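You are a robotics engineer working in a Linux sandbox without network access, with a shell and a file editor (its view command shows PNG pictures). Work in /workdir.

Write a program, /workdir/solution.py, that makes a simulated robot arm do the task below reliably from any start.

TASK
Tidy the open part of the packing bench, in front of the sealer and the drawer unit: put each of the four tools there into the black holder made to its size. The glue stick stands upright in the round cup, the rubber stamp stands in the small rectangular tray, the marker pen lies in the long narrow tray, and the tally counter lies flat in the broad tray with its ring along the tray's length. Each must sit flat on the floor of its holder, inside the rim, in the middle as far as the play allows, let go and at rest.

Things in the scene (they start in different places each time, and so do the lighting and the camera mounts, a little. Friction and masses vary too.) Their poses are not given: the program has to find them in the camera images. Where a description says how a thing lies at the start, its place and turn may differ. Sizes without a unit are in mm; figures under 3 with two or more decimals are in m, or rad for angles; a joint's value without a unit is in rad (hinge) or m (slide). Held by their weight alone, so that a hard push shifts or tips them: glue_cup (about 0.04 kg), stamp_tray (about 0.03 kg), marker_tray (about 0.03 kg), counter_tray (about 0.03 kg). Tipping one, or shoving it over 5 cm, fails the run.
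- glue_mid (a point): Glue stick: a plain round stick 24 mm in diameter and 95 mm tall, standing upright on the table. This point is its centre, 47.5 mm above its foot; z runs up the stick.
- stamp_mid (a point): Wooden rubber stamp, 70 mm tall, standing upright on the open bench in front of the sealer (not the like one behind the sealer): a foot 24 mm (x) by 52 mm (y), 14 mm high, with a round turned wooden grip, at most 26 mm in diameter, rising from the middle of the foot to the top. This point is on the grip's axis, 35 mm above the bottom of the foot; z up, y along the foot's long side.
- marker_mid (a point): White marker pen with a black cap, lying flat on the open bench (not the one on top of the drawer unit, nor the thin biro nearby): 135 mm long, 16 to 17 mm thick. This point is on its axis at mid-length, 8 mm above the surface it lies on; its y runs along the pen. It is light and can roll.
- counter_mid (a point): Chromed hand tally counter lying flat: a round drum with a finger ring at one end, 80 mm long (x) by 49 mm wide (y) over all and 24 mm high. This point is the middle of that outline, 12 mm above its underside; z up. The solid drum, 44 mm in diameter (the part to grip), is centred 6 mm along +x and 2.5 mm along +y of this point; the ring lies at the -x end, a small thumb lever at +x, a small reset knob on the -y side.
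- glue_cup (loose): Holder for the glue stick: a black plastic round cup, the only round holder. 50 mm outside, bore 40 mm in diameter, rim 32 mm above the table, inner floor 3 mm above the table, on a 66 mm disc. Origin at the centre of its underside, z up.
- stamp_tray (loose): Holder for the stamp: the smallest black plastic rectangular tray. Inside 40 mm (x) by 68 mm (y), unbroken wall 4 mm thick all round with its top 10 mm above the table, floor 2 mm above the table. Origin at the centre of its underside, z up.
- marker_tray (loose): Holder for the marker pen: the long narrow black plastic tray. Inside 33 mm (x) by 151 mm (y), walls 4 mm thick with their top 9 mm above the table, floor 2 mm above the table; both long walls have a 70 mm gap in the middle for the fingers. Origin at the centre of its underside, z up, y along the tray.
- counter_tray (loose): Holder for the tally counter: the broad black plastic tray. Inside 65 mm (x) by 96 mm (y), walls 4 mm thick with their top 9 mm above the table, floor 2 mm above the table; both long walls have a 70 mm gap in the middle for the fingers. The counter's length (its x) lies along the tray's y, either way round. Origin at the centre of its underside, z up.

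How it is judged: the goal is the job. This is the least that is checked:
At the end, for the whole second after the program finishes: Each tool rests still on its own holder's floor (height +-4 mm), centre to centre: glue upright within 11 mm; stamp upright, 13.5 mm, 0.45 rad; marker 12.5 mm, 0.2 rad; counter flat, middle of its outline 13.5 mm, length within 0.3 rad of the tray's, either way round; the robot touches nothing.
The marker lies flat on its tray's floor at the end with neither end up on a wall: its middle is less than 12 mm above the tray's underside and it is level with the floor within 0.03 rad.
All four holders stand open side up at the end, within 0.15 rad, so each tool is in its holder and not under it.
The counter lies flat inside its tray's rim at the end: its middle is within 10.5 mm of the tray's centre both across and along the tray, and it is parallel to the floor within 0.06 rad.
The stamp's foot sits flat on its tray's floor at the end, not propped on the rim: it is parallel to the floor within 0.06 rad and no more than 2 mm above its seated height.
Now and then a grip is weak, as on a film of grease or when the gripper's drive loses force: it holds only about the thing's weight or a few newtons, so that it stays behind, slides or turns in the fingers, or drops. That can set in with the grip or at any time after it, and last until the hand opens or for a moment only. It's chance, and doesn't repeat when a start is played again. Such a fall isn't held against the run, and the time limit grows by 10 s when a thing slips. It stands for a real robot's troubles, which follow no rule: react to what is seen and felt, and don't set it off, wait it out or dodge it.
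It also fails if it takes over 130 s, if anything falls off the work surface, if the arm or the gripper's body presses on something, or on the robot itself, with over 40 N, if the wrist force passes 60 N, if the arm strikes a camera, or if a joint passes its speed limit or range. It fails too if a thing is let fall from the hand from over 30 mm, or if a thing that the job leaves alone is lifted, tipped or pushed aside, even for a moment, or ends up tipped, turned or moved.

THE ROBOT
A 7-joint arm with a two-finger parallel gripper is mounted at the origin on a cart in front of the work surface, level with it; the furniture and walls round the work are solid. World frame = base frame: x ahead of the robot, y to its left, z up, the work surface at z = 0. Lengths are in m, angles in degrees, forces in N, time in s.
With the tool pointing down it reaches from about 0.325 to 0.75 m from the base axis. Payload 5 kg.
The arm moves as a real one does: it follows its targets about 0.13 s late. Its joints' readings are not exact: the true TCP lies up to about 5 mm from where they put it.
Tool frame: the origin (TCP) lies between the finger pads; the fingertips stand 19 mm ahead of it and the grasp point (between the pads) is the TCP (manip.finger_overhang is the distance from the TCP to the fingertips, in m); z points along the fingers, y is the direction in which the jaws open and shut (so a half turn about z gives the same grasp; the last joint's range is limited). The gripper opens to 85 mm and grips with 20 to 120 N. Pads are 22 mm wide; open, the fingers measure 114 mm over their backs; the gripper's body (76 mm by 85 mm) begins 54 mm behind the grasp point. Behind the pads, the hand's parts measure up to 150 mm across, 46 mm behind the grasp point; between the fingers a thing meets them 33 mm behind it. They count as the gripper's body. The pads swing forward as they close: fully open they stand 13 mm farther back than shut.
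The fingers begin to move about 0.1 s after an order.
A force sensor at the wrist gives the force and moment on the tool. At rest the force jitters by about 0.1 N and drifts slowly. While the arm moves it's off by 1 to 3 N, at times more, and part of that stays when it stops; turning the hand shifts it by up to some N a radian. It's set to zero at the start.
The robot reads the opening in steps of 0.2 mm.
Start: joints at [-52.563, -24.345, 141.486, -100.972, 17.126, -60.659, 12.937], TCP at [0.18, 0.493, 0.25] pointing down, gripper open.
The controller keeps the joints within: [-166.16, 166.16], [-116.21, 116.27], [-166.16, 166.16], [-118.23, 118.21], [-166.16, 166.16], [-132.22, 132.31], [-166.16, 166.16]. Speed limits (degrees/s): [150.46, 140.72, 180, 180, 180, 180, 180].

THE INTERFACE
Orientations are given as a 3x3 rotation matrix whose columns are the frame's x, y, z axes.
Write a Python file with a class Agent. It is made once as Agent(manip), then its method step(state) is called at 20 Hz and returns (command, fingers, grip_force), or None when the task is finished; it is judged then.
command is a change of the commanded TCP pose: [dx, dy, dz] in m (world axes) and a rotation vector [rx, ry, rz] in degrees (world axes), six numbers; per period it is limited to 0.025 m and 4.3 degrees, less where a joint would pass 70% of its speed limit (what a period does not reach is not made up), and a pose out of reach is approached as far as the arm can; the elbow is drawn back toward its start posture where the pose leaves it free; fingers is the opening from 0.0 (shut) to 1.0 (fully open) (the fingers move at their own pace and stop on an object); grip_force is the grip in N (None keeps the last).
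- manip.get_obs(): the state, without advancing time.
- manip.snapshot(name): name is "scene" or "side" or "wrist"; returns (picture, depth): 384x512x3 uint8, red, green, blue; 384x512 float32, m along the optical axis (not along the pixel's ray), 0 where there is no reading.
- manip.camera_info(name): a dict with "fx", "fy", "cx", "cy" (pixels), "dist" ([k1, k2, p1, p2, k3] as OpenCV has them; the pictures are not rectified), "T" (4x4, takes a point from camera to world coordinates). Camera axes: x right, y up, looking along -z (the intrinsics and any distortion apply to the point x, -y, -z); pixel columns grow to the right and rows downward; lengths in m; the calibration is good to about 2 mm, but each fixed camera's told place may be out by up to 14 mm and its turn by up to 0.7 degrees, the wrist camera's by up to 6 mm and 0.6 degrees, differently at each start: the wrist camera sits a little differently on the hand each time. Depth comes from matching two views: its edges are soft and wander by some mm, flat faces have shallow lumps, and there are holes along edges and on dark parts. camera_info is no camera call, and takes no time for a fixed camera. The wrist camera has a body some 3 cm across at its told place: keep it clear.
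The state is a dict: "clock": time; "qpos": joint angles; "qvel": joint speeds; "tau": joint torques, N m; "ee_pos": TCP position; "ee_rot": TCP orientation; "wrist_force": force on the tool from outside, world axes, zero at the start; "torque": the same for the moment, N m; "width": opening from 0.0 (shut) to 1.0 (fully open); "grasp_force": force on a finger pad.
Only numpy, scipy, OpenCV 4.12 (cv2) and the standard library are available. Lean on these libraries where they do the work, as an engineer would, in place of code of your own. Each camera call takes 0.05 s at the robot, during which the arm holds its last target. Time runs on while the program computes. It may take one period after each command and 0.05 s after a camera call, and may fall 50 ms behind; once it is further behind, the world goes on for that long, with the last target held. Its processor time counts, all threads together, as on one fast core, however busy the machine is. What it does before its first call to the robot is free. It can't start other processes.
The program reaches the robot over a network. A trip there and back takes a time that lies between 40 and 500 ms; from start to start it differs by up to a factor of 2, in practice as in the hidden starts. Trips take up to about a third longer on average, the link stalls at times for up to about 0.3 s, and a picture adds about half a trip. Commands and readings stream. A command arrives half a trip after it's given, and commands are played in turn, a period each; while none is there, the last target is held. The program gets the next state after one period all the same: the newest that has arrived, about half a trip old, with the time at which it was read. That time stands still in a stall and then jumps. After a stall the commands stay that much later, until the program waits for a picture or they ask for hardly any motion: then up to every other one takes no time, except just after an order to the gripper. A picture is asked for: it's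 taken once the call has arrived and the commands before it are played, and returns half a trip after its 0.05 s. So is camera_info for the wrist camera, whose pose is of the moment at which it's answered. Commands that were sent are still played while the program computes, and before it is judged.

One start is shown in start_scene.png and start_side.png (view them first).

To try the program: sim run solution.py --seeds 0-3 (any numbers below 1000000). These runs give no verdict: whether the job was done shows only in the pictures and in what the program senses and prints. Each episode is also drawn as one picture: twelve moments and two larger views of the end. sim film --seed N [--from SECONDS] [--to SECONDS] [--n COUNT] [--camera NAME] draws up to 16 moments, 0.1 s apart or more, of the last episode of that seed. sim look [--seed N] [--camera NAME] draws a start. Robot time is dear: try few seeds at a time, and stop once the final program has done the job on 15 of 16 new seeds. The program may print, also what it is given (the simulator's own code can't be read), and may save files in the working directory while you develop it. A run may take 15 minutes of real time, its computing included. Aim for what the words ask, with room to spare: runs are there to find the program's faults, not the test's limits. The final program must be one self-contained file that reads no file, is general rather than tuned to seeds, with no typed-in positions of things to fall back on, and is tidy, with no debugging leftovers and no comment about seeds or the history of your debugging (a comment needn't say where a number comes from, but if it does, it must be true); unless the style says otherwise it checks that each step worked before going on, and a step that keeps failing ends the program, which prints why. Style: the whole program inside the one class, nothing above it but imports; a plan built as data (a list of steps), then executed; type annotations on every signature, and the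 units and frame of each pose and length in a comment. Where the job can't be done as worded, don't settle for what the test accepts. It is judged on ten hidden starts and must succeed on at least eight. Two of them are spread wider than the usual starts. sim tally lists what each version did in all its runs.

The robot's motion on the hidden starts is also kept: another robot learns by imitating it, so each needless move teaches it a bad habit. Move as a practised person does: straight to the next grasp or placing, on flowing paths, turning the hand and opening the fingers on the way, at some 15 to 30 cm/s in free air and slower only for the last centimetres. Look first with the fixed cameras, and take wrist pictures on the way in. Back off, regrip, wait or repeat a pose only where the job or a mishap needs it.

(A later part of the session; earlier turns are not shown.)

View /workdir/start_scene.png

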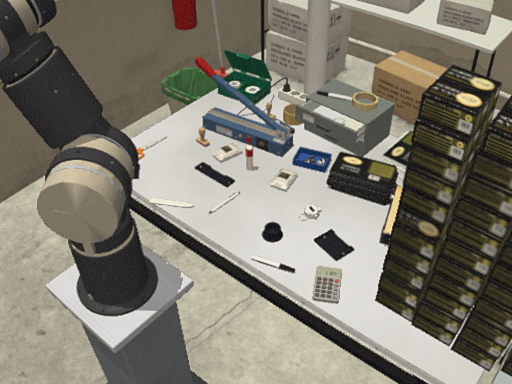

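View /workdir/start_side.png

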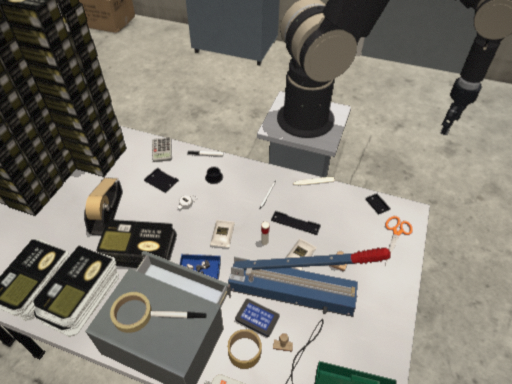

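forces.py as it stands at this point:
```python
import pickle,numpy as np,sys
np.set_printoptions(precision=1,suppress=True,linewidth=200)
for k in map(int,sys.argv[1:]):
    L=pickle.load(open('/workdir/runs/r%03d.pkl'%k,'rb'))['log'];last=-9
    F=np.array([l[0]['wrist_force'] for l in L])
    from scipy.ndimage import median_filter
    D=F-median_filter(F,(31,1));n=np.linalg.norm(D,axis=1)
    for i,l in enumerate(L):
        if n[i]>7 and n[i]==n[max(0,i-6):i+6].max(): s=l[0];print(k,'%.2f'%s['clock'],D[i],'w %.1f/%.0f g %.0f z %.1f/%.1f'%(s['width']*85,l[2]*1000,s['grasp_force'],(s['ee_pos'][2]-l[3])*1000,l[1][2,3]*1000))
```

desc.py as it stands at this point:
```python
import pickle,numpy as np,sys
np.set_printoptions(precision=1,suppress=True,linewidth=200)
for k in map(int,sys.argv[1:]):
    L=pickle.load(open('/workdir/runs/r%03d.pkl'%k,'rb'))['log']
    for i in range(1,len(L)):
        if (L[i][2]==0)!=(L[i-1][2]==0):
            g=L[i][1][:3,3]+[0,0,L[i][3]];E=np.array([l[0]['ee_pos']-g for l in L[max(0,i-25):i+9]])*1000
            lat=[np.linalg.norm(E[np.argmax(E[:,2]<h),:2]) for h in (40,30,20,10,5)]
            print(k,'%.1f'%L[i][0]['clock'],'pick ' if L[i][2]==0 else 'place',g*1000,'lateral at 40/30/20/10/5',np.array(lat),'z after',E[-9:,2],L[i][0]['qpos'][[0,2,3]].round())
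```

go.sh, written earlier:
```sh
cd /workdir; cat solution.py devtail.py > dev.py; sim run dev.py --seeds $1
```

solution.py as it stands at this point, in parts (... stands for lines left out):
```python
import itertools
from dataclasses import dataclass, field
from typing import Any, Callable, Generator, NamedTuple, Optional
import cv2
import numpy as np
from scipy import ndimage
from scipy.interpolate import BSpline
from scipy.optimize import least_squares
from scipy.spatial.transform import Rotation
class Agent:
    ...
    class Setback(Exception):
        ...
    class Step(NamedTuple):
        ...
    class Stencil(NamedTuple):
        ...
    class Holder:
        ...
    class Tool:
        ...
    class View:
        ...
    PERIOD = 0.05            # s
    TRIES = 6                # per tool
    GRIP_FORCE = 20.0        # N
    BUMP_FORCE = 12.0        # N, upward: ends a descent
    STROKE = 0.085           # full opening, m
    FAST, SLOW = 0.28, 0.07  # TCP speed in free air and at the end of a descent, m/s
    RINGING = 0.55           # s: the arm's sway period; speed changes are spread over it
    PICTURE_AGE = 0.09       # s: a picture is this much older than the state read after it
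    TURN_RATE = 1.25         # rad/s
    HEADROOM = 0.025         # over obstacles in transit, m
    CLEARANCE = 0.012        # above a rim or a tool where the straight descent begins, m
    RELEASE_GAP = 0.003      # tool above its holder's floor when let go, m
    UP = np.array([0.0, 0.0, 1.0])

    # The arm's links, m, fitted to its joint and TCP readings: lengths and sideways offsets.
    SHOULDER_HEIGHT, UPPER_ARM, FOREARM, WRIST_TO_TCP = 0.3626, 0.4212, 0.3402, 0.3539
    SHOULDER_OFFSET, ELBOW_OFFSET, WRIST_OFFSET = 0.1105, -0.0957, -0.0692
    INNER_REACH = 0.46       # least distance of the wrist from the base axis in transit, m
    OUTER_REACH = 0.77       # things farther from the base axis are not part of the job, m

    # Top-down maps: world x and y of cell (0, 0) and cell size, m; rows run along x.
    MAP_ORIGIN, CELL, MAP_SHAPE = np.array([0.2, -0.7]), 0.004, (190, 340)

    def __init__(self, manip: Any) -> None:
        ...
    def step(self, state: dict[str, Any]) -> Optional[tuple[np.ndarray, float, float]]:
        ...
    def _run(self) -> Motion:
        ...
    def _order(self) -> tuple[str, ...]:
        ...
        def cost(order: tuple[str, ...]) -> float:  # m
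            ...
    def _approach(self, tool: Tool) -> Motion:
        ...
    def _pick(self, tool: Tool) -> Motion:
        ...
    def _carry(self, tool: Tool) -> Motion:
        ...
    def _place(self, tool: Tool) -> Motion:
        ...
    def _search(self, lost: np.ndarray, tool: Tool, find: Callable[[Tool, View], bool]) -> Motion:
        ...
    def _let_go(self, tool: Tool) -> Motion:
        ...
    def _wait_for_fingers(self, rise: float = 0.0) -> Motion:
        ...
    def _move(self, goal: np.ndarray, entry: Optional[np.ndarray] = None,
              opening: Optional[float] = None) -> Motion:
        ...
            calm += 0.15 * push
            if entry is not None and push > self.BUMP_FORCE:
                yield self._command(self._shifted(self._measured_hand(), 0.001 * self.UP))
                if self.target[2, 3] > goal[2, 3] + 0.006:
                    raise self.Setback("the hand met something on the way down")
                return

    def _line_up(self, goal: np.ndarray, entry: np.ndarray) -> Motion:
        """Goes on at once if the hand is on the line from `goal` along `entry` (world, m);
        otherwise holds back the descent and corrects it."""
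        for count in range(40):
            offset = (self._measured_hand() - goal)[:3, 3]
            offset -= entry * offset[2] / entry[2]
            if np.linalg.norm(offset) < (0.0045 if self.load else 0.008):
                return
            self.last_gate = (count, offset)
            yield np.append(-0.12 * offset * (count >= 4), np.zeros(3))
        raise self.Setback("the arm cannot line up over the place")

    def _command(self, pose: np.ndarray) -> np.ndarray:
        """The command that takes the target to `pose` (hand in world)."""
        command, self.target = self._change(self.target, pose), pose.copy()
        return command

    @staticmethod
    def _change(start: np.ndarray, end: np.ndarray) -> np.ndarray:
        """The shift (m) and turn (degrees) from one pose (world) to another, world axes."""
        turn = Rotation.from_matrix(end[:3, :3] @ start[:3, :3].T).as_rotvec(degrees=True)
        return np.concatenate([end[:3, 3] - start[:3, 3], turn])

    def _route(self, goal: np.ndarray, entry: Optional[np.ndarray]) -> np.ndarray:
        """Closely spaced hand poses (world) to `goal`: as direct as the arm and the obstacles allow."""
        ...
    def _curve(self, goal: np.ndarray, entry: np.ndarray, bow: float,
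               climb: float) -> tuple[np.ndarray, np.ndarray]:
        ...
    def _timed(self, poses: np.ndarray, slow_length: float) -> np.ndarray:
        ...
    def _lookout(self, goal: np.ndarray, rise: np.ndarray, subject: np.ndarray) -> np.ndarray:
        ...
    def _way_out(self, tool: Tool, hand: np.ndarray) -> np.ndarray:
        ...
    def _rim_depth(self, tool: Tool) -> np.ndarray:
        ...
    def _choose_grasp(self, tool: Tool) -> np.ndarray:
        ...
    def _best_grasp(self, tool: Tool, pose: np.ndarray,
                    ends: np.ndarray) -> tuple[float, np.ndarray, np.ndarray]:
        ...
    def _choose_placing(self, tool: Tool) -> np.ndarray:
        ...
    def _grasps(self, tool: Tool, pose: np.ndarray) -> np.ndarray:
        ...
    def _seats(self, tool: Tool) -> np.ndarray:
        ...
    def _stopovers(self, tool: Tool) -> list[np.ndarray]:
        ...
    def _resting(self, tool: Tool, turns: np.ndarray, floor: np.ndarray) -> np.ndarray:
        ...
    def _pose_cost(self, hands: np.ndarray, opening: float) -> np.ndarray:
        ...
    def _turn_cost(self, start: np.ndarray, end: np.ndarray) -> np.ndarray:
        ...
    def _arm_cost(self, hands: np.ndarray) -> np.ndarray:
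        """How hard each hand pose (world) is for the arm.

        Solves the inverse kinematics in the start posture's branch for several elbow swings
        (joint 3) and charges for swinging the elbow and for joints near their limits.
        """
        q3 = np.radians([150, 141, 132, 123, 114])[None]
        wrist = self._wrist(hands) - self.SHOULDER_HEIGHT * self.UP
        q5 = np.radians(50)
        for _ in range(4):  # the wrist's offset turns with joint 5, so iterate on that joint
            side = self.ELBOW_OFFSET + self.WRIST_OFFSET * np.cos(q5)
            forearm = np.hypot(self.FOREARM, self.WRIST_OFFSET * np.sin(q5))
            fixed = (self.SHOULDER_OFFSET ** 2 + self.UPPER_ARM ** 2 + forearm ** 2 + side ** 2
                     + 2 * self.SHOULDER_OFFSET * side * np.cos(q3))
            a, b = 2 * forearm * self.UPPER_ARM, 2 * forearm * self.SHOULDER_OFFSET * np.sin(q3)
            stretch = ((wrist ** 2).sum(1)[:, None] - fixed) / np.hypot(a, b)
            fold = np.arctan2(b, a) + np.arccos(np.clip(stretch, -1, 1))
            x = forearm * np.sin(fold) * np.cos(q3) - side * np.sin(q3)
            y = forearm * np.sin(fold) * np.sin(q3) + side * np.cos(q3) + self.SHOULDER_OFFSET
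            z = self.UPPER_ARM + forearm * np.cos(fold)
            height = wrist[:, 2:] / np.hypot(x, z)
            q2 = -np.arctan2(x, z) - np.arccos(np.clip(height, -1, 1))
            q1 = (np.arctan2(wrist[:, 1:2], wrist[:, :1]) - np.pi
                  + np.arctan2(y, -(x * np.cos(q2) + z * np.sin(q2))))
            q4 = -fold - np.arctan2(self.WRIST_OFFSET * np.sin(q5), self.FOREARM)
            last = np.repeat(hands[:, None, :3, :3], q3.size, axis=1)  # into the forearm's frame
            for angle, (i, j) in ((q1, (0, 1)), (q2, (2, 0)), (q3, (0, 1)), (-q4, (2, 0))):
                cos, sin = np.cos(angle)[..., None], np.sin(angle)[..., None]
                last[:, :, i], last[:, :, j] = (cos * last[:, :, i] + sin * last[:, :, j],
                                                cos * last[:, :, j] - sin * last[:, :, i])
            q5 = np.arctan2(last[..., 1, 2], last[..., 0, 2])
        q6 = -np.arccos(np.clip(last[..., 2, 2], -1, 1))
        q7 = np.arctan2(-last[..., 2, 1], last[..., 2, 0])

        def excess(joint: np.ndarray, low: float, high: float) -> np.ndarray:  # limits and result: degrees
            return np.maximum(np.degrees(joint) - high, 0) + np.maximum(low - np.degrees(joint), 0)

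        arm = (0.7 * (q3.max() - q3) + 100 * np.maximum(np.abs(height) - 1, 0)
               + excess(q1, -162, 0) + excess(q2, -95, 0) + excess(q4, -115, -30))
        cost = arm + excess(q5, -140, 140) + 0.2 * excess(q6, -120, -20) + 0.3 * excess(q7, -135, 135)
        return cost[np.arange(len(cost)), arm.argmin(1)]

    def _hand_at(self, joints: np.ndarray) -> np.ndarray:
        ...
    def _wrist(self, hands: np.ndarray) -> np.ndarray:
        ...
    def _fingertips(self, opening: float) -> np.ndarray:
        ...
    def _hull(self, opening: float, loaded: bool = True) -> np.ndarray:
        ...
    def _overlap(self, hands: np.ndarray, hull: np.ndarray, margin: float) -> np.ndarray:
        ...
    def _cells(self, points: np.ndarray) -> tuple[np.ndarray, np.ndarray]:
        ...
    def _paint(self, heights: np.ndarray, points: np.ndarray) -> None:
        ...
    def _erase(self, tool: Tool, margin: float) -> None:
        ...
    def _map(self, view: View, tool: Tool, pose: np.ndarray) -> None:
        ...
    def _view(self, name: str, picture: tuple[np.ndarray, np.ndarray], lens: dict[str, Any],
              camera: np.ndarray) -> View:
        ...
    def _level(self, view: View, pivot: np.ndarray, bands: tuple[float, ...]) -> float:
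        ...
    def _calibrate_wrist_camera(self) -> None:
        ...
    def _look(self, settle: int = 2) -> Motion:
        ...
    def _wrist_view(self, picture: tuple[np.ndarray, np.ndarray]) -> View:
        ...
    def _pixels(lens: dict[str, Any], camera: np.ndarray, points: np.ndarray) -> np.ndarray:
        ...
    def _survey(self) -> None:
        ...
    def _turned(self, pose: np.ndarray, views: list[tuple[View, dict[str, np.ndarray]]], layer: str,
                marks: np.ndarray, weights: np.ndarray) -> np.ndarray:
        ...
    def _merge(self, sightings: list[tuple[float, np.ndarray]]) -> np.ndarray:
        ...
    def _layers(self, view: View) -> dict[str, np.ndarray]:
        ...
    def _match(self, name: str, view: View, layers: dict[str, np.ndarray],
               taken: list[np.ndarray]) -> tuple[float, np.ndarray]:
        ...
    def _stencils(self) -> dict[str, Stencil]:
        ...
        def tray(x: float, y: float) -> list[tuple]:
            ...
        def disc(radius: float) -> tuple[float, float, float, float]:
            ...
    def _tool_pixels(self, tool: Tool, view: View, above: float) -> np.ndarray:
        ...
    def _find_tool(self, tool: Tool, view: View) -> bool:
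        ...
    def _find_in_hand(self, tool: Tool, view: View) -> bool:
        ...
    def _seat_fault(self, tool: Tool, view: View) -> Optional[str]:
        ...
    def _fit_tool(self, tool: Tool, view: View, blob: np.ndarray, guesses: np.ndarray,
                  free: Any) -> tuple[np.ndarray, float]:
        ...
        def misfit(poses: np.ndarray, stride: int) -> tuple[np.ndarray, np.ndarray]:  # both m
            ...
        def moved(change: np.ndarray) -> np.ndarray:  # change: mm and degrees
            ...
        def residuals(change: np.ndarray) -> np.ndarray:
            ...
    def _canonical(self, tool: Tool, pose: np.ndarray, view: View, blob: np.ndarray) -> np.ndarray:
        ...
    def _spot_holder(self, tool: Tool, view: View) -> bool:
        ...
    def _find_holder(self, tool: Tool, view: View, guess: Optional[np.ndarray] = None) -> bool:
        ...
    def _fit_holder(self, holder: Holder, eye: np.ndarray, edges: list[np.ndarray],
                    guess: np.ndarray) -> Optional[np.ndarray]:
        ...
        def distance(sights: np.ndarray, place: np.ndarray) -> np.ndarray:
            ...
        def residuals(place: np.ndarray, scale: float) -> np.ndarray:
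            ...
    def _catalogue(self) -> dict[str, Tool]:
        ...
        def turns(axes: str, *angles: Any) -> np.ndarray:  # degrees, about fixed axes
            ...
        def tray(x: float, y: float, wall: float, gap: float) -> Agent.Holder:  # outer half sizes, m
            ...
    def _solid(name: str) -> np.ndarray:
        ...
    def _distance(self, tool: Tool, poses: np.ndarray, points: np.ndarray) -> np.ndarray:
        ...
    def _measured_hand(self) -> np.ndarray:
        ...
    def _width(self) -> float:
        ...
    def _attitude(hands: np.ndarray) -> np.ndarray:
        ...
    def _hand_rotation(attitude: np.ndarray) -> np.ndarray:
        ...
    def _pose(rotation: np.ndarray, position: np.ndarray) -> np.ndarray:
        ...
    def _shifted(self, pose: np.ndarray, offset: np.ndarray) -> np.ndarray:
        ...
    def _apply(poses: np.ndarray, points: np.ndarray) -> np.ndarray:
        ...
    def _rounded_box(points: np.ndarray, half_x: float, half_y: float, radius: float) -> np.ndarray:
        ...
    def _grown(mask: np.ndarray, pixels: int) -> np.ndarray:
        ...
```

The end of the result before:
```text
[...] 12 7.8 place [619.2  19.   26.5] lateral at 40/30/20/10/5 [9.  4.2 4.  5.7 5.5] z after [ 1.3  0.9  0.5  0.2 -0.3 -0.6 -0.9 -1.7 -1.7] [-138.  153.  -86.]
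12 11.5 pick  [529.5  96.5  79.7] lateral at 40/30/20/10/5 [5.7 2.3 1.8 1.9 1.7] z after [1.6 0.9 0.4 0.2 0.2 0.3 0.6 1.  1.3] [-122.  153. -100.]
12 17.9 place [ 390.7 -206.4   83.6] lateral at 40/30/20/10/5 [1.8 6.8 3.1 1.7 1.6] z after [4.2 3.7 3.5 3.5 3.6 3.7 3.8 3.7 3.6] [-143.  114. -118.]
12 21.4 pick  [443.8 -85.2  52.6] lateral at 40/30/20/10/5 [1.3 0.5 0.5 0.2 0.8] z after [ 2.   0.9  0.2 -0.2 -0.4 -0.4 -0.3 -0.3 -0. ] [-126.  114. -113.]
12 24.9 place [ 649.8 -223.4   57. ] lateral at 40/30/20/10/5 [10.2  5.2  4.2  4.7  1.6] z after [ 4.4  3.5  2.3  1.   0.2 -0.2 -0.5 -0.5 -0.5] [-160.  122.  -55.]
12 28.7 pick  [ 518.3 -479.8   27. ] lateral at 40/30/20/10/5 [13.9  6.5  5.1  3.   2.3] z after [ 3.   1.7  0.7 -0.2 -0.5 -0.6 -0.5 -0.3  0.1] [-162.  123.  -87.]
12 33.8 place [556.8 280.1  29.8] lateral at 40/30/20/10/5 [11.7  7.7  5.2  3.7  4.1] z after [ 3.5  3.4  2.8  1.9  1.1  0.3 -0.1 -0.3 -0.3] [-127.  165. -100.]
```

```bash
cd /workdir; python3 - <<'E'
import pickle,numpy as np
from scipy.spatial.transform import Rotation as R
np.set_printoptions(precision=1,suppress=True,linewidth=200)
L=pickle.load(open('/workdir/runs/r012.pkl','rb'))['log']
for l in L:
    s=l[0]
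    if 13.4<s['clock']<15.4 or 16.1<s['clock']<18: print('%.2f'%s['clock'],(s['ee_pos']-[0,0,l[3]])*1000,l[1][:3,3]*1000,'rot',R.from_matrix(s['ee_rot']@l[1][:3,:3].T).as_rotvec(degrees=True),'z',l[1][:2,2]*57,s['wrist_force'][2].round(),s['qpos'].round(1))
E
```

```text
13.46 [ 456.6 -100.   197. ] [ 436.8 -155.6  196.1] rot [ 0.2 -0.1  2.8] z [-4.1 -2.4] -0.0 [-128.1  -25.8  139.4 -113.    18.8  -52.9  -31.8]
13.51 [ 452.4 -110.8  196.6] [ 435.3 -159.5  196.1] rot [ 0.1 -0.   2.4] z [-4.2 -2.4] 1.0 [-129.1  -25.6  139.2 -113.4   18.7  -52.8  -32.4]
13.56 [ 448.5 -121.5  196.5] [ 434.3 -162.2  196.1] rot [ 0.  -0.   1.9] z [-4.2 -2.4] 1.0 [-130.1  -25.5  139.1 -113.8   18.6  -52.6  -33.1]
13.60 [ 445.6 -129.7  196.6] [ 433.8 -163.8  196.1] rot [ 0.  -0.   1.5] z [-4.2 -2.4] 0.0 [-131.   -25.3  139.  -114.    18.5  -52.5  -33.6]
13.66 [ 442.  -139.6  196.8] [ 433.7 -164.1  196.1] rot [ 0.1 -0.1  1. ] z [-4.2 -2.4] 0.0 [-132.1  -25.1  138.9 -114.2   18.4  -52.4  -34.2]
13.70 [ 439.9 -145.5  196.9] [ 433.7 -164.1  196.1] rot [ 0.1 -0.1  0.7] z [-4.2 -2.4] 0.0 [-132.8  -25.   138.8 -114.3   18.3  -52.3  -34.6]
13.76 [ 437.5 -152.2  196.9] [ 433.7 -164.1  196.1] rot [ 0.1 -0.1  0.4] z [-4.2 -2.4] 1.0 [-133.6  -25.   138.8 -114.4   18.2  -52.2  -35.1]
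13.80 [ 436.1 -155.9  197.2] [ 433.  -164.8  195.6] rot [ 0.1 -0.1  0.3] z [-4.2 -2.4] 1.0 [-134.   -24.9  138.8 -114.4   18.2  -52.2  -35.4]
14.03 [ 433.8 -161.8  196.9] [ 431.7 -166.1  193.9] rot [ 0.1 -0.1  0.4] z [-4.2 -2.4] 0.0 [-134.7  -24.9  138.8 -114.5   18.1  -52.1  -36. ]
14.08 [ 433.8 -161.8  196.9] [ 429.8 -168.1  191.3] rot [ 0.  -0.1  0.7] z [-4.2 -2.3] 0.0 [-134.7  -24.9  138.8 -114.5   18.1  -52.1  -36. ]
14.13 [ 433.8 -161.8  196.8] [ 427.2 -170.8  187.8] rot [ 0.  -0.1  1.2] z [-4.2 -2.3] 0.0 [-134.7  -24.9  138.8 -114.6   18.1  -52.1  -36. ]
14.18 [ 433.6 -162.3  196.3] [ 424.  -174.2  183.5] rot [-0.1 -0.1  1.8] z [-4.2 -2.2] 1.0 [-134.7  -25.   138.8 -114.7   18.1  -51.9  -36.1]
14.23 [ 433.  -162.9  195.1] [ 420.3 -178.1  178.2] rot [-0.1 -0.1  2.6] z [-4.2 -2.1] 1.0 [-134.8  -25.   138.9 -114.8   18.2  -51.6  -36.2]
14.28 [ 431.8 -163.8  193.4] [ 416.3 -182.3  172.5] rot [-0.1 -0.2  3.4] z [-4.3 -2. ] 0.0 [-135.   -25.1  139.  -115.1   18.4  -51.3  -36.4]
14.33 [ 429.3 -166.1  189.9] [ 412.2 -186.6  166.5] rot [-0.1 -0.2  4.1] z [-4.3 -1.9] -0.0 [-135.5  -25.4  139.2 -115.5   18.9  -50.7  -36.7]
14.38 [ 427.  -168.5  186.7] [ 408.1 -190.9  160.1] rot [-0.1 -0.2  4.8] z [-4.3 -1.7] -1.0 [-136.   -25.7  139.3 -115.9   19.3  -50.1  -36.9]
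14.43 [ 422.8 -172.7  181.2] [ 404.  -195.2  153.4] rot [-0.  -0.2  5.2] z [-4.4 -1.6] -0.0 [-136.8  -26.2  139.5 -116.5   20.1  -49.1  -37.4]
14.48 [ 418.7 -176.9  175.8] [ 399.9 -199.5  146.2] rot [ 0.1 -0.2  5.4] z [-4.4 -1.4] 1.0 [-137.6  -26.9  139.5 -117.    21.2  -48.2  -38.1]
14.53 [ 415.2 -180.   171.1] [ 396.4 -203.1  139.4] rot [ 0.2 -0.3  5.5] z [-4.5 -1.3] 0.0 [-138.2  -27.7  139.3 -117.4   22.5  -47.6  -39.1]
14.57 [ 411.  -183.7  165.2] [ 393.8 -205.9  133.1] rot [ 0.4 -0.4  5.2] z [-4.5 -1.2] 1.0 [-138.8  -29.   138.6 -117.7   24.7  -46.8  -41. ]
14.63 [ 406.4 -188.6  158.1] [ 392.1 -207.7  127.1] rot [ 0.6 -0.5  4.2] z [-4.5 -1.2] 1.0 [-139.4  -31.   137.1 -117.9   28.   -46.1  -43.8]
14.68 [ 403.  -192.8  152.7] [ 391.7 -208.1  121.6] rot [ 0.6 -0.5  3.5] z [-4.5 -1.1] 1.0 [-139.8  -32.8  136.  -118.    30.5  -45.7  -46. ]
14.73 [ 398.2 -199.   144.5] [ 391.7 -208.1  117. ] rot [ 0.2 -0.3  2.2] z [-4.5 -1.1] -1.0 [-140.4  -35.5  134.5 -118.1   33.9  -45.3  -48.9]
14.78 [ 394.8 -203.   138.2] [ 391.7 -208.1  117. ] rot [-0.   0.   1.4] z [-4.5 -1.1] 0.0 [-140.8  -37.4  133.9 -118.1   36.   -45.   -50.8]
14.83 [ 390.7 -207.4  129.5] [ 391.7 -208.1  113.4] rot [-0.4  0.4  0.6] z [-4.5 -1.1] -0.0 [-141.5  -39.7  133.5 -118.1   38.5  -44.5  -52.8]
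14.88 [ 388.3 -209.9  122.8] [ 391.7 -208.1  109.9] rot [-0.7  0.7  0.2] z [-4.5 -1.1] -1.0 [-142.1  -41.2  133.6 -118.1   40.   -44.1  -54. ]
14.93 [ 386.6 -211.2  117.6] [ 391.7 -208.1  106.4] rot [-0.8  0.9 -0. ] z [-4.5 -1.1] -0.0 [-142.5  -42.2  133.8 -118.1   41.   -43.7  -54.7]
14.98 [ 386.  -211.3  114.4] [ 391.7 -208.1  103.1] rot [-0.7  1.  -0.1] z [-4.5 -1.1] -0.0 [-142.8  -42.7  134.1 -118.1   41.6  -43.5  -55.3]
15.03 [ 387.3 -210.3  112.6] [ 387.3 -210.3  113.6] rot [0. 0. 0.] z [-5.2 -1.6] 37.0 [-143.   -42.8  134.3 -118.1   42.1  -43.2  -55.8]
15.08 [ 389.5 -209.1  111.1] [ 387.3 -210.3  114.8] rot [ 0.2 -0.4  0.1] z [-5.2 -1.6] 29.0 [-143.2  -42.8  134.5 -118.1   42.7  -42.8  -56.2]
15.12 [ 391.1 -207.9  109.7] [ 387.3 -210.3  117.4] rot [ 0.4 -0.8  0.1] z [-5.2 -1.6] 40.0 [-143.4  -42.8  134.8 -118.1   43.2  -42.5  -56.6]
15.18 [ 391.5 -207.2  108.8] [ 387.3 -210.3  121.2] rot [ 0.6 -0.9  0.1] z [-5.2 -1.6] 34.0 [-143.5  -42.9  134.8 -118.1   43.6  -42.5  -57. ]
15.22 [ 389.3 -207.7  110.2] [ 387.3 -210.3  126.3] rot [ 0.6 -0.6  0. ] z [-5.2 -1.6] -1.0 [-143.3  -43.1  134.3 -118.1   43.6  -43.   -57.2]
15.28 [ 387.3 -209.1  113.5] [ 387.3 -210.3  132.6] rot [ 0.4 -0.3 -0.2] z [-5.2 -1.6] 0.0 [-142.8  -43.2  133.3 -118.1   43.6  -43.7  -57.3]
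15.33 [ 386.7 -210.   116.4] [ 387.3 -210.3  140.3] rot [ 0.1 -0.2 -0.2] z [-5.2 -1.6] -1.0 [-142.4  -43.2  132.5 -118.1   43.4  -44.1  -57.3]
15.38 [ 386.  -210.   119.1] [ 387.3 -210.3  148.7] rot [-0.  -0.  -0.1] z [-5.1 -1.6] -1.0 [-142.   -43.1  132.  -118.1   43.2  -44.6  -57.2]
16.23 [ 414.7 -198.6  194.7] [ 414.1 -200.6  191.7] rot [-0.1  0.2 -0.6] z [-4.4 -1.1] -0.0 [-135.7  -38.4  121.7 -111.5   36.7  -57.   -52.1]
16.28 [ 414.7 -198.6  194.8] [ 412.6 -201.   188.3] rot [-0.3  0.3 -1.6] z [-4.2 -1. ] -0.0 [-135.7  -38.4  121.7 -111.5   36.7  -57.   -52. ]
16.33 [ 414.7 -198.6  194.9] [ 411.  -201.4  184.4] rot [-0.4  0.5 -2.8] z [-4.  -0.9] 0.0 [-135.7  -38.4  121.7 -111.5   36.7  -57.   -52.1]
16.38 [ 414.9 -198.8  194.6] [ 409.2 -201.8  180.1] rot [-0.7  0.8 -4.2] z [-3.7 -0.8] 0.0 [-135.8  -38.4  121.7 -111.5   36.7  -56.9  -52.3]
16.43 [ 414.7 -199.6  192.9] [ 407.3 -202.3  175.5] rot [-1.   0.9 -5.5] z [-3.3 -0.6] 1.0 [-135.8  -38.3  121.9 -111.8   36.7  -56.4  -52.9]
16.48 [ 413.7 -199.9  190.6] [ 405.3 -202.8  170.5] rot [-1.2  1.2 -7.1] z [-2.9 -0.4] 0.0 [-135.9  -38.2  122.3 -112.2   36.8  -55.8  -53.6]
16.53 [ 411.7 -199.9  186.2] [ 403.2 -203.3  165.3] rot [-1.3  1.5 -8.3] z [-2.5 -0.3] 1.0 [-136.2  -37.9  123.1 -113.    36.9  -54.7  -55. ]
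16.58 [ 409.8 -200.1  182.1] [ 401.2 -203.8  160. ] rot [-1.4  1.8 -9.4] z [-2.  -0.1] -0.0 [-136.5  -37.6  123.8 -113.7   37.   -53.7  -56.4]
16.63 [ 408.  -200.4  177.9] [ 399.3 -204.3  154.7] rot [ -1.4   2.  -10.4] z [-1.5  0.1] 0.0 [-136.9  -37.2  124.7 -114.5   37.1  -52.5  -58.1]
16.68 [ 406.3 -200.7  173.5] [ 397.3 -204.8  149. ] rot [ -1.4   2.1 -11.2] z [-1.1  0.4] 1.0 [-137.3  -36.8  125.5 -115.3   37.3  -51.3  -60.3]
16.73 [ 404.8 -200.7  168.9] [ 395.5 -205.2  143.6] rot [ -1.2   2.1 -11.4] z [-0.6  0.5] 0.0 [-137.7  -36.4  126.4 -116.1   37.8  -50.   -62.9]
16.78 [ 403.3 -199.6  164.3] [ 393.9 -205.6  138.4] rot [ -0.8   2.  -11. ] z [-0.2  0.7] -1.0 [-138.2  -36.3  126.9 -116.9   38.8  -48.9  -66.5]
16.83 [ 402.2 -197.4  160. ] [ 392.5 -206.   133.1] rot [ -0.    1.7 -10.5] z [0.2 0.9] 0.0 [-138.6  -36.6  126.9 -117.5   40.9  -48.2  -71.3]
16.88 [ 401.2 -195.9  156.3] [ 391.4 -206.3  127.8] rot [  0.6   1.4 -10. ] z [0.5 1. ] 0.0 [-138.9  -37.6  126.  -117.8   43.9  -48.2  -76.8]
16.93 [ 400.3 -196.7  152.7] [ 390.7 -206.4  122.1] rot [ 0.8  1.1 -9.5] z [0.7 1.1] 0.0 [-139.2  -39.5  124.4 -118.    47.3  -48.5  -82.6]
16.98 [ 398.4 -198.1  148.3] [ 390.7 -206.4  117. ] rot [ 0.7  0.9 -8.3] z [0.9 1.2] -1.0 [-139.5  -42.   122.5 -118.    51.1  -49.4  -88.7]
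17.02 [ 396.5 -199.2  144. ] [ 390.7 -206.4  117. ] rot [ 0.7  0.7 -6.8] z [0.9 1.2] -0.0 [-139.7  -44.5  120.9 -118.1   54.4  -50.3  -93.9]
17.07 [ 394.3 -200.4  138. ] [ 390.7 -206.4  117. ] rot [ 0.5  0.6 -5. ] z [0.9 1.2] -1.0 [-140.1  -47.7  119.  -118.1   58.3  -51.8  -99.9]
17.13 [ 391.7 -202.6  130.6] [ 390.7 -206.4  112.9] rot [ 0.2  0.6 -3.4] z [0.9 1.2] -1.0 [-140.7  -51.6  117.  -118.1   62.6  -53.6 -105.9]
17.18 [ 388.9 -206.4  124.2] [ 390.7 -206.4  109.4] rot [-0.5  0.9 -2.7] z [0.9 1.2] -1.0 [-141.1  -54.6  115.8 -118.1   65.2  -54.7 -109.4]
17.23 [ 385.4 -210.6  119.2] [ 390.7 -206.4  105.9] rot [-1.2  1.5 -2.2] z [0.9 1.2] -1.0 [-141.4  -56.7  115.2 -118.1   66.6  -55.3 -111.4]
17.28 [ 383.8 -211.7  115.7] [ 390.7 -206.4  102.4] rot [-1.4  1.8 -1.7] z [0.9 1.2] -0.0 [-141.6  -57.8  115.1 -118.2   67.4  -55.6 -112.6]
17.32 [ 384.8 -209.8  113.7] [ 390.7 -206.4   99.2] rot [-1.1  1.6 -1.4] z [0.9 1.2] 0.0 [-141.7  -58.2  115.1 -118.2   68.2  -55.9 -113.5]
17.38 [ 387.8 -206.4  111.9] [ 390.7 -206.4   96.3] rot [-0.5  1.  -1.2] z [0.9 1.2] -0.0 [-141.9  -58.5  115.  -118.2   69.5  -56.3 -114.6]
17.43 [ 390.1 -204.4  110.5] [ 390.7 -206.4   93.8] rot [-0.1  0.5 -1.2] z [0.9 1.2] 0.0 [-142.1  -58.8  114.9 -118.2   70.5  -56.6 -115.5]
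17.48 [ 391.6 -203.4  108.6] [ 390.7 -206.4   91.5] rot [ 0.1  0.2 -1.2] z [0.9 1.2] 0.0 [-142.3  -59.3  114.7 -118.2   71.6  -57.  -116.4]
17.53 [ 392.2 -203.2  106. ] [ 390.7 -206.4   89.6] rot [ 0.2  0.1 -1.2] z [0.9 1.2] 0.0 [-142.5  -60.   114.6 -118.2   72.6  -57.4 -117.2]
17.58 [ 391.9 -203.6  102.8] [ 390.7 -206.4   88. ] rot [ 0.2  0.1 -1.2] z [0.9 1.2] 0.0 [-142.7  -60.9  114.5 -118.2   73.5  -57.7 -117.9]
17.63 [ 391.3 -204.    99.4] [ 390.7 -206.4   86.7] rot [ 0.1  0.2 -1.2] z [0.9 1.2] -0.0 [-142.9  -61.8  114.4 -118.2   74.3  -58.  -118.5]
17.68 [ 390.6 -204.4   96.8] [ 390.7 -206.4   85.7] rot [-0.   0.4 -1.2] z [0.9 1.2] -0.0 [-143.   -62.6  114.3 -118.2   74.9  -58.3 -119. ]
17.73 [ 390.  -204.9   94. ] [ 390.7 -206.4   85.1] rot [-0.1  0.5 -1.2] z [0.9 1.2] -0.0 [-143.1  -63.3  114.2 -118.2   75.6  -58.5 -119.5]
17.78 [ 389.5 -205.2   91.5] [ 390.7 -206.4   84.7] rot [-0.2  0.6 -1.2] z [0.9 1.2] 0.0 [-143.2  -64.1  114.1 -118.2   76.2  -58.8 -120. ]
17.83 [ 389.5 -205.3   90. ] [ 390.7 -206.4   84.7] rot [-0.2  0.6 -1.2] z [0.9 1.2] 0.0 [-143.3  -64.5  114.  -118.2   76.6  -59.  -120.4]
17.88 [ 389.7 -205.1   88.9] [ 390.7 -206.4   84.7] rot [-0.2  0.5 -1.2] z [0.9 1.2] 1.0 [-143.4  -64.8  114.  -118.2   77.   -59.1 -120.6]
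17.93 [ 390.1 -204.9   88.4] [ 390.7 -206.4   84.7] rot [-0.1  0.5 -1.2] z [0.9 1.2] 0.0 [-143.4  -64.9  113.9 -118.2   77.2  -59.2 -120.8]
17.98 [ 390.5 -204.6   88.2] [ 390.7 -206.4   84.7] rot [-0.1  0.4 -1.2] z [0.9 1.2] -0.0 [-143.4  -65.   113.9 -118.2   77.4  -59.3 -120.9]
```

```bash
cd /workdir; cat > p9.py <<'E'
s=open('solution.py').read()
def rep(x,y):
    global s
    assert s.count(x)>=1,x
    s=s.replace(x,y)
def span(x,y,new):
    global s
    a=s.index(x);b=s.index(y,a);s=s[:a]+new+s[b:]
span("    def _line_up(","    def _command(",'''    def _line_up(self, goal: np.ndarray, entry: np.ndarray) -> Motion:
        """Goes on at once if the hand is steady on the line from `goal` along `entry` (world, m);
        otherwise holds back the descent and corrects it."""
        lowest = np.zeros(3)  # what has to fit: hand frame, m
        if self.load:
            lowest = self._apply(np.linalg.inv(goal), (goal @ self.held)[:3, 3] * [1, 1, 0])
        steady = 2
        for count in range(50):
            offset = self._apply(self._measured_hand(), lowest) - self._apply(goal, lowest)
            offset -= entry * offset[2] / entry[2]
            swinging = abs(self.state["qvel"][2]) > 25  # degrees/s; a swinging elbow sways the hand
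            on_line = np.linalg.norm(offset) < (0.005 if self.load else 0.008) and not swinging
            steady = steady + 1 if on_line else 0
            if steady >= (3 if self.load else 1):
                return
            self.last_gate = (count, offset)
            yield np.append(-0.12 * offset * (count >= 6), np.zeros(3))
        raise self.Setback("the arm cannot line up over the place")

''')
rep("[150, 141, 132, 123, 114]","[158, 148, 138, 128, 118]")
rep("arm = (0.7 * (q3.max() - q3)","arm = (1.3 * (q3.max() - q3)")
rep("        return cost[np.arange(len(cost)), arm.argmin(1)]","        folded = 0.25 * excess(q4[:, 0], -116, 0)  # joint 4 at its stop throws the elbow out abruptly\n        return cost[np.arange(len(cost)), arm.argmin(1)] + folded")
rep("INNER_REACH = 0.46","INNER_REACH = 0.48")
open('solution.py','w').write(s)
E
python3 p9.py; bash go.sh 11-14; python3 forces.py 13 14 15 16; python3 desc.py 13 14 15 16
```

```text
seed 11: ran (36.89 s, 0.65 s of it while the program computed)
  peaks (forces smoothed over 0.04 s; joint_speed as a share of its limit): {'wrist_N': 2.34, 'joint_speed': 0.39}
  printed:
      2.7 find counter True [401.8 292.8  12. ] moved [-11.1   4.8] zz 1.00 dyaw 3 fit 1.00 1.00 lag [ 0.2 -2.9 -0.6]
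      4.3     ~force 13.2 -> 20.3 w 41.6 z 23
      6.7   held True [ 0.1  0.2 -1.7] [ 0.1 -0.3 -2.8] fit 1.00 1.00 w 41.6 lag [-0.6  0.3  1.1]
      6.7   holder True [617.1  25.7] moved [1.7 2.8] 1.00 53
      8.2   seat 1.00 [ 0.9 -0.3  0.2] tilt 0.005 twist 0.065 lean 0 q [-138.  -58.  154.  -86.   32.  -44.  -41.] lag [ 0.3 -1.9 -1.2]
      9.8 find glue True [529.9  96.5  47.5] moved [2.5 7.4] zz 1.00 dyaw 73 fit 1.00 1.00 lag [ 0.6 -2.1 -0.6]
     14.0   held True [ 0.3 -0.9 -0.5] [ 0.3 -0.   4.4] fit 1.00 1.00 w 23.5 lag [0.4 2.7 0.2]
     14.0   holder True [ 390.7 -208.9] moved [-2.  4.] 1.00 34
     14.9     gate held 3 [-1.2  1.2  0. ] [-150.  -36.  147. -114.   25.  -48.  -22.]
     16.1   seat 1.00 [ 0.4  1.8 -0.7] tilt 0.006 twist 0.000 lean 10 q [-152.  -40.  151. -114.   28.  -43.  -24.] lag [0.2 1.6 0.6]
     17.4 find stamp True [443.8 -85.9  35. ] moved [1.3 6. ] zz 1.00 dyaw -4 fit 1.00 1.00 lag [-0.3  0.9  0.5]
     22.3   held True [-0.3 -0.7 -1.7] [-2.7 -0.4 -0.5] fit 1.00 1.00 w 23.5 lag [-0.8  1.3  1.4]
     22.3   holder True [ 650.7 -224.3] moved [-0.5  4.1] 1.00 39
     23.2     gate held 3 [-3.7  0.9  0. ] [-159.  -56.  160.  -80.    9.  -46. -118.]
     24.1   seat 1.00 [-1.   1.4 -0. ] tilt 0.002 twist 0.007 lean 10 q [-158.  -57.  158.  -80.   12.  -45. -120.] lag [-0.3  1.3 -0.1]
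     25.9 find marker True [ 518.2 -491.8    8. ] moved [ 5.7 -9.2] zz 1.00 dyaw 5 fit 1.00 0.94 lag [0.2 1.8 1. ]
     31.2   held True [-0.4 -0.5 -0.6] [ 3.4 -0.3 -0.9] fit 1.00 1.00 w 13.9 lag [-0.3  2.2  1.6]
     31.2   holder False [540.6 287.9] moved [0. 0.] 0.98 0
     32.8   holder True [561.5 288.2] moved [20.9  0.3] 1.00 15
     34.8   seat 1.00 [ 2.7  2.6 -1.1] tilt 0.007 twist 0.004 lean 30 q [-115.  -80.  154.  -40.   15.  -91.  -18.] lag [-0.5  1.1 -0.3]
    All four tools are in their holders.
    saved r016
seed 12: ran (34.48 s, 0.65 s of it while the program computed)
  peaks (forces smoothed over 0.04 s; joint_speed as a share of its limit): {'wrist_N': 1.95, 'joint_speed': 0.38}
  printed:
      3.2 find counter True [538.9 214.6  12. ] moved [ -1.9 -10.1] zz 1.00 dyaw 5 fit 1.00 0.99 lag [-0.7  3.8  2.4]
      6.7   held True [ 0.5  0.  -0.7] [-0.1 -0.6 -1.7] fit 1.00 1.00 w 41.2 lag [1.6 2.2 3.9]
      6.7   holder True [435.6 160.1] moved [-3.7 -0.3] 1.00 71
      8.3   seat 0.98 [-0.7  2.3  0.1] tilt 0.009 twist 0.069 lean 6 q [-118.  -42.  164. -114.   35.  -29. -117.] lag [0.1 0.2 0.5]
     10.2 find marker True [651.1  45.6   8. ] moved [-3.9 -7.5] zz 1.00 dyaw -2 fit 1.00 1.00 lag [-0.6 -0.4  0.7]
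     14.1   held True [-2.   0.3 -0.4] [-2.7 -0.5  0.6] fit 1.00 1.00 w 14.6 lag [0.6 0.5 0.6]
     14.1   holder True [ 422.1 -248.2] moved [-4.1 -2. ] 1.00 31
     15.6   seat 1.00 [ 0.   0.9 -1.2] tilt 0.005 twist 0.026 lean 3 q [-162.  -49.  153. -109.   41.  -34. -104.] lag [0.1 0.1 0.2]
     17.5 find glue True [ 541.5 -419.4   47.5] moved [-3.5 -3. ] zz 1.00 dyaw 66 fit 1.00 1.00 lag [-0.9 -0.1  1.2]
     21.7   held True [ 1.   0.3 -0.1] [-1.1 -0.2 -1.6] fit 1.00 1.00 w 23.5 lag [0.9 0.6 0.8]
     21.7   holder True [ 467.3 -114.5] moved [-4.7 -4.2] 1.00 40
     23.6   seat 0.99 [ 0.2  1.3 -0.9] tilt 0.020 twist 0.000 lean 20 q [-128.  -53.  141. -108.   26.  -47.  -58.] lag [0.2 0.4 0.2]
     25.3 find stamp True [ 637.5 -292.5   35. ] moved [ 0.1 -0.1] zz 1.00 dyaw 2 fit 1.00 1.00 lag [-1.3 -2.   0.1]
     30.3   held True [ 0.7 -0.1 -1.2] [1.8 0.2 1. ] fit 1.00 1.00 w 23.3 lag [-0.6 -0.2  1.3]
     30.3   holder True [605.6 289.6] moved [6.1 6.7] 0.98 39
     31.2     gate held 3 [-1.7 -1.8  0. ] [-119.  -66.  146.  -62.   36.  -67.   26.]
     32.2   seat 1.00 [-0.9 -0.8 -0.2] tilt 0.004 twist 0.016 lean 5 q [-120.  -65.  151.  -63.   32.  -65.   28.] lag [0.4 0.3 0.8]
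    All four tools are in their holders.
    saved r013
seed 13: ran (41.52 s, 0.71 s of it while the program computed)
  peaks (forces smoothed over 0.04 s; joint_speed as a share of its limit): {'wrist_N': 4.23, 'joint_speed': 0.41}
  printed:
      3.1 find marker True [564.7 254.1   8. ] moved [5.3 1.6] zz 1.00 dyaw 4 fit 1.00 0.98 lag [-0.6 -1.3 -0.8]
      6.6   held True [-0.9  0.2 -0.5] [ 0.4 -0.6  0.4] fit 1.00 1.00 w 14.6 lag [ 0.  -0.2  0.1]
      6.6   holder True [601.4  14.5] moved [5.8 3.6] 1.00 35
      7.5     gate held 4 [-3.4 -1.8  0. ] [-138.  -53.  156.  -91.   29.  -42.  -55.]
      8.3   seat 1.00 [ 1.5 -1.5 -1.5] tilt 0.000 twist 0.008 lean 1 q [-138.  -54.  157.  -91.   30.  -40.  -56.] lag [-0.3 -0.3 -0.5]
     10.4 find stamp True [ 578.1 -288.6   35. ] moved [5.2 2. ] zz 1.00 dyaw 11 fit 1.00 1.00 lag [-0.   0.3  0.3]
     14.1   held True [ 1.2 -0.  -0. ] [ 0.1  0.8 -1.7] fit 1.00 1.00 w 23.5 lag [-1.1 -2.3 -0.7]
     14.1   holder True [ 455.8 -157.1] moved [ 3.7 -0.4] 1.00 25
     15.7   seat 1.00 [-0.8 -0.7 -0.4] tilt 0.009 twist 0.034 lean 6 q [-143.  -49.  145. -110.   40.  -40.  -44.] lag [-0.1 -0.3  0.4]
     15.7   grasp cost 15.8 lean 30 stopover None
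     17.8 find counter True [ 488.4 -504.2   12. ] moved [-5.2  0.4] zz 1.00 dyaw -13 fit 0.99 1.00 lag [ 0.1 -1.2  3.1]
     17.8   grasp cost 10.6 lean 30 stopover None
     18.7     gate held 2 [1.  8.9 0. ] [-166.  -68.  123. -104.   96.  -28.  -41.]
     20.1     ~force 20.2 -> 0.4 w 36.8 z 45
    20.4 s: carry counter: it slipped out of the fingers.
     20.4   grasp cost 10.0 lean 30 stopover None
     21.3 find counter True [ 482.4 -512.6   12. ] moved [ -2.5 -13.4] zz 1.00 dyaw -51 fit 0.99 1.00 lag [-0.8 -0.3 -0.2]
     21.3   grasp cost 7.4 lean 35 stopover None
    saved r015
     25.3     ~force 17.8 -> 14.7 w 41.2 z 31
     25.4     ~force 13.7 -> 21.5 w 40.8 z 33
     28.2   held True [1.5 0.1 3.1] [-1.2  0.3 -2.9] fit 1.00 1.00 w 40.8 lag [0.2 0.6 1.2]
     28.2   holder True [514.9  91.2] moved [7.1 0.6] 0.99 77
     29.7   seat 1.00 [ 2.2  3.9 -0. ] tilt 0.012 twist 0.022 lean 35 q [-113.  -73.  144.  -79.   21.  -70.  -37.] lag [0.5 0.1 0.4]
     32.2 find glue True [ 418.3 -270.6   47.5] moved [2.6 2.2] zz 1.00 dyaw -82 fit 1.00 1.00 lag [-1.  -2.3  1.3]
     37.2   held True [1.3 0.1 0.7] [ 0.1 -0.1  1.3] fit 1.00 1.00 w 23.5 lag [ 0.2 -0.2  0.4]
     37.2   holder True [405.5 302.9] moved [4.7 2. ] 1.00 45
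     38.1     gate held 3 [-0.1 -3.4  0. ] [ -87.  -40.  142. -110.   35.  -42.  -43.]
     39.2   seat 1.00 [ 1.1  0.4 -1.5] tilt 0.007 twist 0.000 lean 0 q [ -90.  -42.  146. -111.   38.  -38.  -44.] lag [0.2 0.4 0.5]
    All four tools are in their holders.
seed 14: ran (36.38 s, 0.68 s of it while the program computed)
  peaks (forces smoothed over 0.04 s; joint_speed as a share of its limit): {'wrist_N': 5.36, 'joint_speed': 0.37}
  printed:
      3.0 find stamp True [403.8 200.9  35. ] moved [-0.2 -2.6] zz 1.00 dyaw 5 fit 1.00 1.00 lag [ 0.5 -1.3  0.5]
      7.0   held True [ 0.5  0.3 -1.2] [0.2 0.2 1.6] fit 1.00 1.00 w 23.5 lag [-1.  -1.  -0.8]
      7.0   holder True [655.  273.2] moved [ 7.7 -9.6] 1.00 54
      8.1     gate held 7 [-1.2 -2.3  0. ] [-121.  -63.  159.  -62.   12.  -62.  -67.]
      9.1   seat 1.00 [-0.3 -0.2 -0.2] tilt 0.001 twist 0.029 lean 10 q [-121.  -65.  157.  -62.   13.  -61.  -68.] lag [0.4 0.8 0.9]
      9.1   grasp cost 6.2 lean 35 stopover None
     11.1 find glue True [561.3  26.9  47.5] moved [-2.2 -0.2] zz 1.00 dyaw -89 fit 1.00 1.00 lag [0.8 1.8 1.8]
     16.2   held True [ 0.5  0.6 -0.1] [-1.2 -0.4 -1.3] fit 1.00 1.00 w 23.5 lag [-0.1  0.5  1.1]
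     16.2   holder True [ 433.7 -536.5] moved [-8.6 -5.2] 1.00 37
     17.4     gate held 9 [-0.3  0.9  0. ] [-163.  -60.  137. -108.    7.  -17. -103.]
     18.6   seat 0.96 [ 1.3  0.9 -1. ] tilt 0.006 twist 0.000 lean 34 q [-164.  -64.  138. -108.   12.  -14. -104.] lag [ 1.7  0.7 -0.1]
     21.7 find marker True [641.8  39.4   8. ] moved [-5.4  9.9] zz 1.00 dyaw -8 fit 1.00 1.00 lag [ 0.5 -0.3 -0.2]
     22.5     gate held 1 [-1.7 -9.8  0. ] [-140.  -55.  157.  -81.   24.  -50. -103.]
     25.7   held True [-2.9  1.6 -1. ] [-9.4 -0.4 -0.1] fit 1.00 1.00 w 14.4 lag [1.5 0.8 0. ]
     25.7   holder True [ 398.8 -226.7] moved [-3.5 -0.4] 1.00 30
     26.6     gate held 3 [0.7 0.  0. ] [-158.  -46.  158. -112.   25.  -37. -119.]
     27.5   seat 1.00 [-1.2 -0.4 -1.2] tilt 0.005 twist 0.034 lean 9 q [-159.  -47.  159. -112.   26.  -35. -120.] lag [1.3 0.8 0.1]
     29.1 find counter True [ 508.2 -149.2   12. ] moved [-3.1 -8.4] zz 1.00 dyaw 0 fit 1.00 1.00 lag [ 0.9 -0.3  0.8]
     32.5   held True [-0.8  1.1 -0.8] [-0.4 -0.7 -1.8] fit 1.00 1.00 w 41.2 lag [ 0.2 -0.3  1.4]
     32.5   holder True [ 599.7 -332.1] moved [-5.9 -6.2] 1.00 52
     34.2   seat 1.00 [3.  3.4 0.2] tilt 0.004 twist 0.103 lean 9 q [-165.  -62.  151.  -80.   25.  -43. -114.] lag [1.2 0.4 0.2]
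    All four tools are in their holders.
    saved r014
seed 11 drawn, picture: /workdir/pics/film_31_11.png
seed 12 drawn, picture: /workdir/pics/film_31_12.png
seed 13 drawn, picture: /workdir/pics/film_31_13.png
seed 14 drawn, picture: /workdir/pics/film_31_14.png
4 run
16 4.28 [-0.4  0.3  9.6] w 41.8/0 g 13 z 24.1/25.5
13 4.5 pick  [543.  218.6  24.6] lateral at 40/30/20/10/5 [4.4 5.  5.9 0.4 2.1] z after [ 3.1  1.7  0.4 -0.2 -0.4 -0.3  0.   0.6  1.2] [-121.  163.  -98.]
13 7.8 place [434.  165.5  30.4] lateral at 40/30/20/10/5 [9.1 4.8 0.2 2.2 2.5] z after [1.8 1.6 1.5 1.4 1.2 1.  0.8 0.2 0.2] [-118.  164. -114.]
13 11.4 pick  [651.1  45.6  22. ] lateral at 40/30/20/10/5 [2.7 1.9 1.7 1.4 1. ] z after [3.4 2.2 1.2 0.5 0.2 0.2 0.3 0.5 0.9] [-139.  156.  -78.]
13 15.2 place [ 423.7 -246.8   27.8] lateral at 40/30/20/10/5 [2.5 1.3 2.2 3.2 1.6] z after [3.2 2.8 2.3 1.8 1.3 0.9 0.6 0.3 0.3] [-161.  152. -109.]
13 19.1 pick  [ 541.5 -419.4   81.4] lateral at 40/30/20/10/5 [5.7 5.6 4.4 1.7 1. ] z after [2.  0.9 0.4 0.2 0.2 0.2 0.4 0.5 0.8] [-163.  142.  -86.]
13 23.1 place [ 467.1 -115.3   88.5] lateral at 40/30/20/10/5 [0.7 0.4 0.5 0.3 0.1] z after [2.1 1.3 0.6 0.3 0.2 0.1 0.1 0.2 0.2] [-127.  140. -108.]
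13 26.9 pick  [ 637.5 -292.5   53.1] lateral at 40/30/20/10/5 [3.1 1.2 2.4 0.7 0.8] z after [1.  0.5 0.3 0.3 0.4 0.5 0.7 1.  1.3] [-165.  147.  -66.]
13 31.6 place [605.3 289.4  58.5] lateral at 40/30/20/10/5 [10.2  6.5  2.2  2.2  0.9] z after [ 5.7  3.6  2.2  1.2  0.2 -0.7 -1.  -0.9 -0.4] [-119.  148.  -63.]
14 4.7 pick  [403.8 200.9  52.7] lateral at 40/30/20/10/5 [1.6 2.3 3.2 1.  0.4] z after [2.  1.1 0.5 0.3 0.2 0.1 0.2 0.5 0.8] [-100.  157. -114.]
14 8.4 place [655.2 272.7  57.6] lateral at 40/30/20/10/5 [8.6 5.8 5.2 4.9 1.1] z after [ 6.1  3.4  1.5 -0.4 -1.1 -1.1 -0.7 -0.3  0.2] [-121.  158.  -62.]
14 12.8 pick  [561.3  26.9  81.7] lateral at 40/30/20/10/5 [12.4  8.6  6.4  3.3  1.2] z after [ 2.3  1.1  0.5  0.  -0.1  0.   0.2  0.5  0.8] [-112.  147.  -97.]
14 18.2 place [ 433.8 -536.5   88.1] lateral at 40/30/20/10/5 [3.5 4.  2.1 0.5 0.3] z after [2.8 2.  1.4 1.  0.7 0.3 0.1 0.2 0.2] [-164.  138. -108.]
14 23.1 pick  [641.8  39.4  21.3] lateral at 40/30/20/10/5 [6.6 0.8 0.8 2.  1.9] z after [ 4.4  2.5  1.  -0.  -0.5 -0.5 -0.2  0.2  0.6] [-140.  158.  -80.]
14 27.0 place [ 400.5 -223.3   26.8] lateral at 40/30/20/10/5 [9.7 3.2 0.8 1.7 3.8] z after [ 4.5  2.9  1.5  0.4 -0.2 -0.5 -0.4 -0.3  0.3] [-158.  159. -112.]
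14 30.3 pick  [ 509.9 -141.1   25. ] lateral at 40/30/20/10/5 [2.3 2.6 1.9 0.4 0.9] z after [4.5 3.1 2.  1.2 0.7 0.4 0.4 0.4 0.5] [-138.  151. -111.]
14 33.6 place [ 601.5 -322.9   29.7] lateral at 40/30/20/10/5 [6.8 4.5 2.6 3.6 4.1] z after [3.1 3.6 3.8 3.6 3.2 2.5 1.9 1.3 0.2] [-165.  151.  -80.]
15 4.4 pick  [564.7 254.1  21.8] lateral at 40/30/20/10/5 [5.9 4.  4.7 3.7 1.6] z after [ 4.7  3.4  2.   0.8  0.  -0.3 -0.1  0.4  0.9] [-119.  162.  -87.]
15 7.9 place [601.8  15.4  27.9] lateral at 40/30/20/10/5 [6.4 4.5 3.9 4.5 2.8] z after [ 6.5  5.4  3.9  2.4  1.   0.2 -0.3  0.   0.2] [-138.  157.  -91.]
15 12.0 pick  [ 578.1 -288.6   53.6] lateral at 40/30/20/10/5 [0.8 1.3 2.  0.8 0.2] z after [2.6 1.4 0.6 0.2 0.1 0.2 0.4 0.7 1. ] [-165.  151.  -79.]
15 15.3 place [ 455.4 -157.5   59.9] lateral at 40/30/20/10/5 [6.2 3.2 0.7 1.  1.2] z after [2.3 1.8 1.3 1.  0.8 0.6 0.5 0.2 0.2] [-143.  145. -110.]
15 19.3 pick  [ 490.9 -497.    27.4] lateral at 40/30/20/10/5 [16.2 10.   8.7  4.1  2.7] z after [ 1.5 -0.  -0.8 -1.  -0.7 -0.   0.8  1.7  2.2] [-166.  115. -101.]
15 20.5 place [ 491.7 -443.1  108. ] lateral at 40/30/20/10/5 [50.7 50.7 50.7 50.7 50.7] z after [-8.9 -3.   0.2  1.7  2.   1.6  1.5  1.8  2. ] [-161.  108. -104.]
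15 24.3 pick  [ 490.  -508.5   28.2] lateral at 40/30/20/10/5 [14.5  9.3  6.5  2.3  1.2] z after [12.   9.1  6.6  4.6  3.1  2.   1.2  0.7  0.4] [-160.  122.  -84.]
15 29.3 place [523.2  95.5  37.7] lateral at 40/30/20/10/5 [1.7 1.7 2.9 3.6 2.9] z after [2.5 2.1 1.7 1.4 1.  0.8 0.5 0.4 0.5] [-112.  142.  -79.]
15 33.8 pick  [ 418.3 -270.6   80.9] lateral at 40/30/20/10/5 [3.4 2.1 1.7 0.4 0.5] z after [1.  0.3 0.  0.  0.1 0.3 0.5 0.9 1.2] [-163.  154. -113.]
15 38.8 place [405.1 301.6  88.9] lateral at 40/30/20/10/5 [2.8 2.9 3.6 0.2 1.6] z after [1.3 0.8 0.6 0.5 0.5 0.5 0.5 0.5 0.4] [ -90.  145. -111.]
16 3.9 pick  [408.3 292.3  21.9] lateral at 40/30/20/10/5 [3.5 2.3 2.5 0.8 1. ] z after [ 4.   2.3  1.1  0.3 -0.2 -0.2  0.1  0.6  1.1] [-100.  163. -112.]
16 7.8 place [619.2  19.   26.5] lateral at 40/30/20/10/5 [9.  4.2 4.  5.7 5.5] z after [ 1.3  0.9  0.5  0.2 -0.3 -0.6 -0.9 -1.7 -1.7] [-138.  153.  -86.]
16 11.5 pick  [529.9  96.5  80.1] lateral at 40/30/20/10/5 [5.5 2.9 2.3 1.9 1.5] z after [ 1.5  0.7  0.1 -0.1 -0.1  0.1  0.5  0.8  1.2] [-124.  152.  -92.]
16 15.6 place [ 391.3 -208.7   86.3] lateral at 40/30/20/10/5 [2.4 2.2 4.  1.4 1.6] z after [1.6 1.  0.8 0.7 0.6 0.6 0.6 0.4 0.3] [-152.  151. -114.]
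16 19.1 pick  [443.8 -85.9  52.4] lateral at 40/30/20/10/5 [2.6 2.7 2.8 1.3 1. ] z after [1.6 0.8 0.4 0.3 0.3 0.3 0.4 0.6 0.9] [-141.  151. -109.]
16 23.6 place [ 650.7 -224.6   56. ] lateral at 40/30/20/10/5 [8.6 5.9 3.9 3.8 4.4] z after [ 6.5  3.9  1.5 -0.2 -1.1 -1.2 -0.9  0.6  0.6] [-159.  159.  -80.]
16 27.3 pick  [ 517.6 -480.8   26.9] lateral at 40/30/20/10/5 [19.2  9.4  5.8  4.2  4.4] z after [2.7 1.9 1.3 0.7 0.3 0.1 0.1 0.4 0.7] [-162.  144. -100.]
16 34.4 place [565.5 299.6  32. ] lateral at 40/30/20/10/5 [4.6 4.3 4.1 4.7 5.4] z after [ 4.8  6.   6.   5.3  4.1  2.9  1.4 -0.4 -0.3] [-115.  154.  -40.]
```

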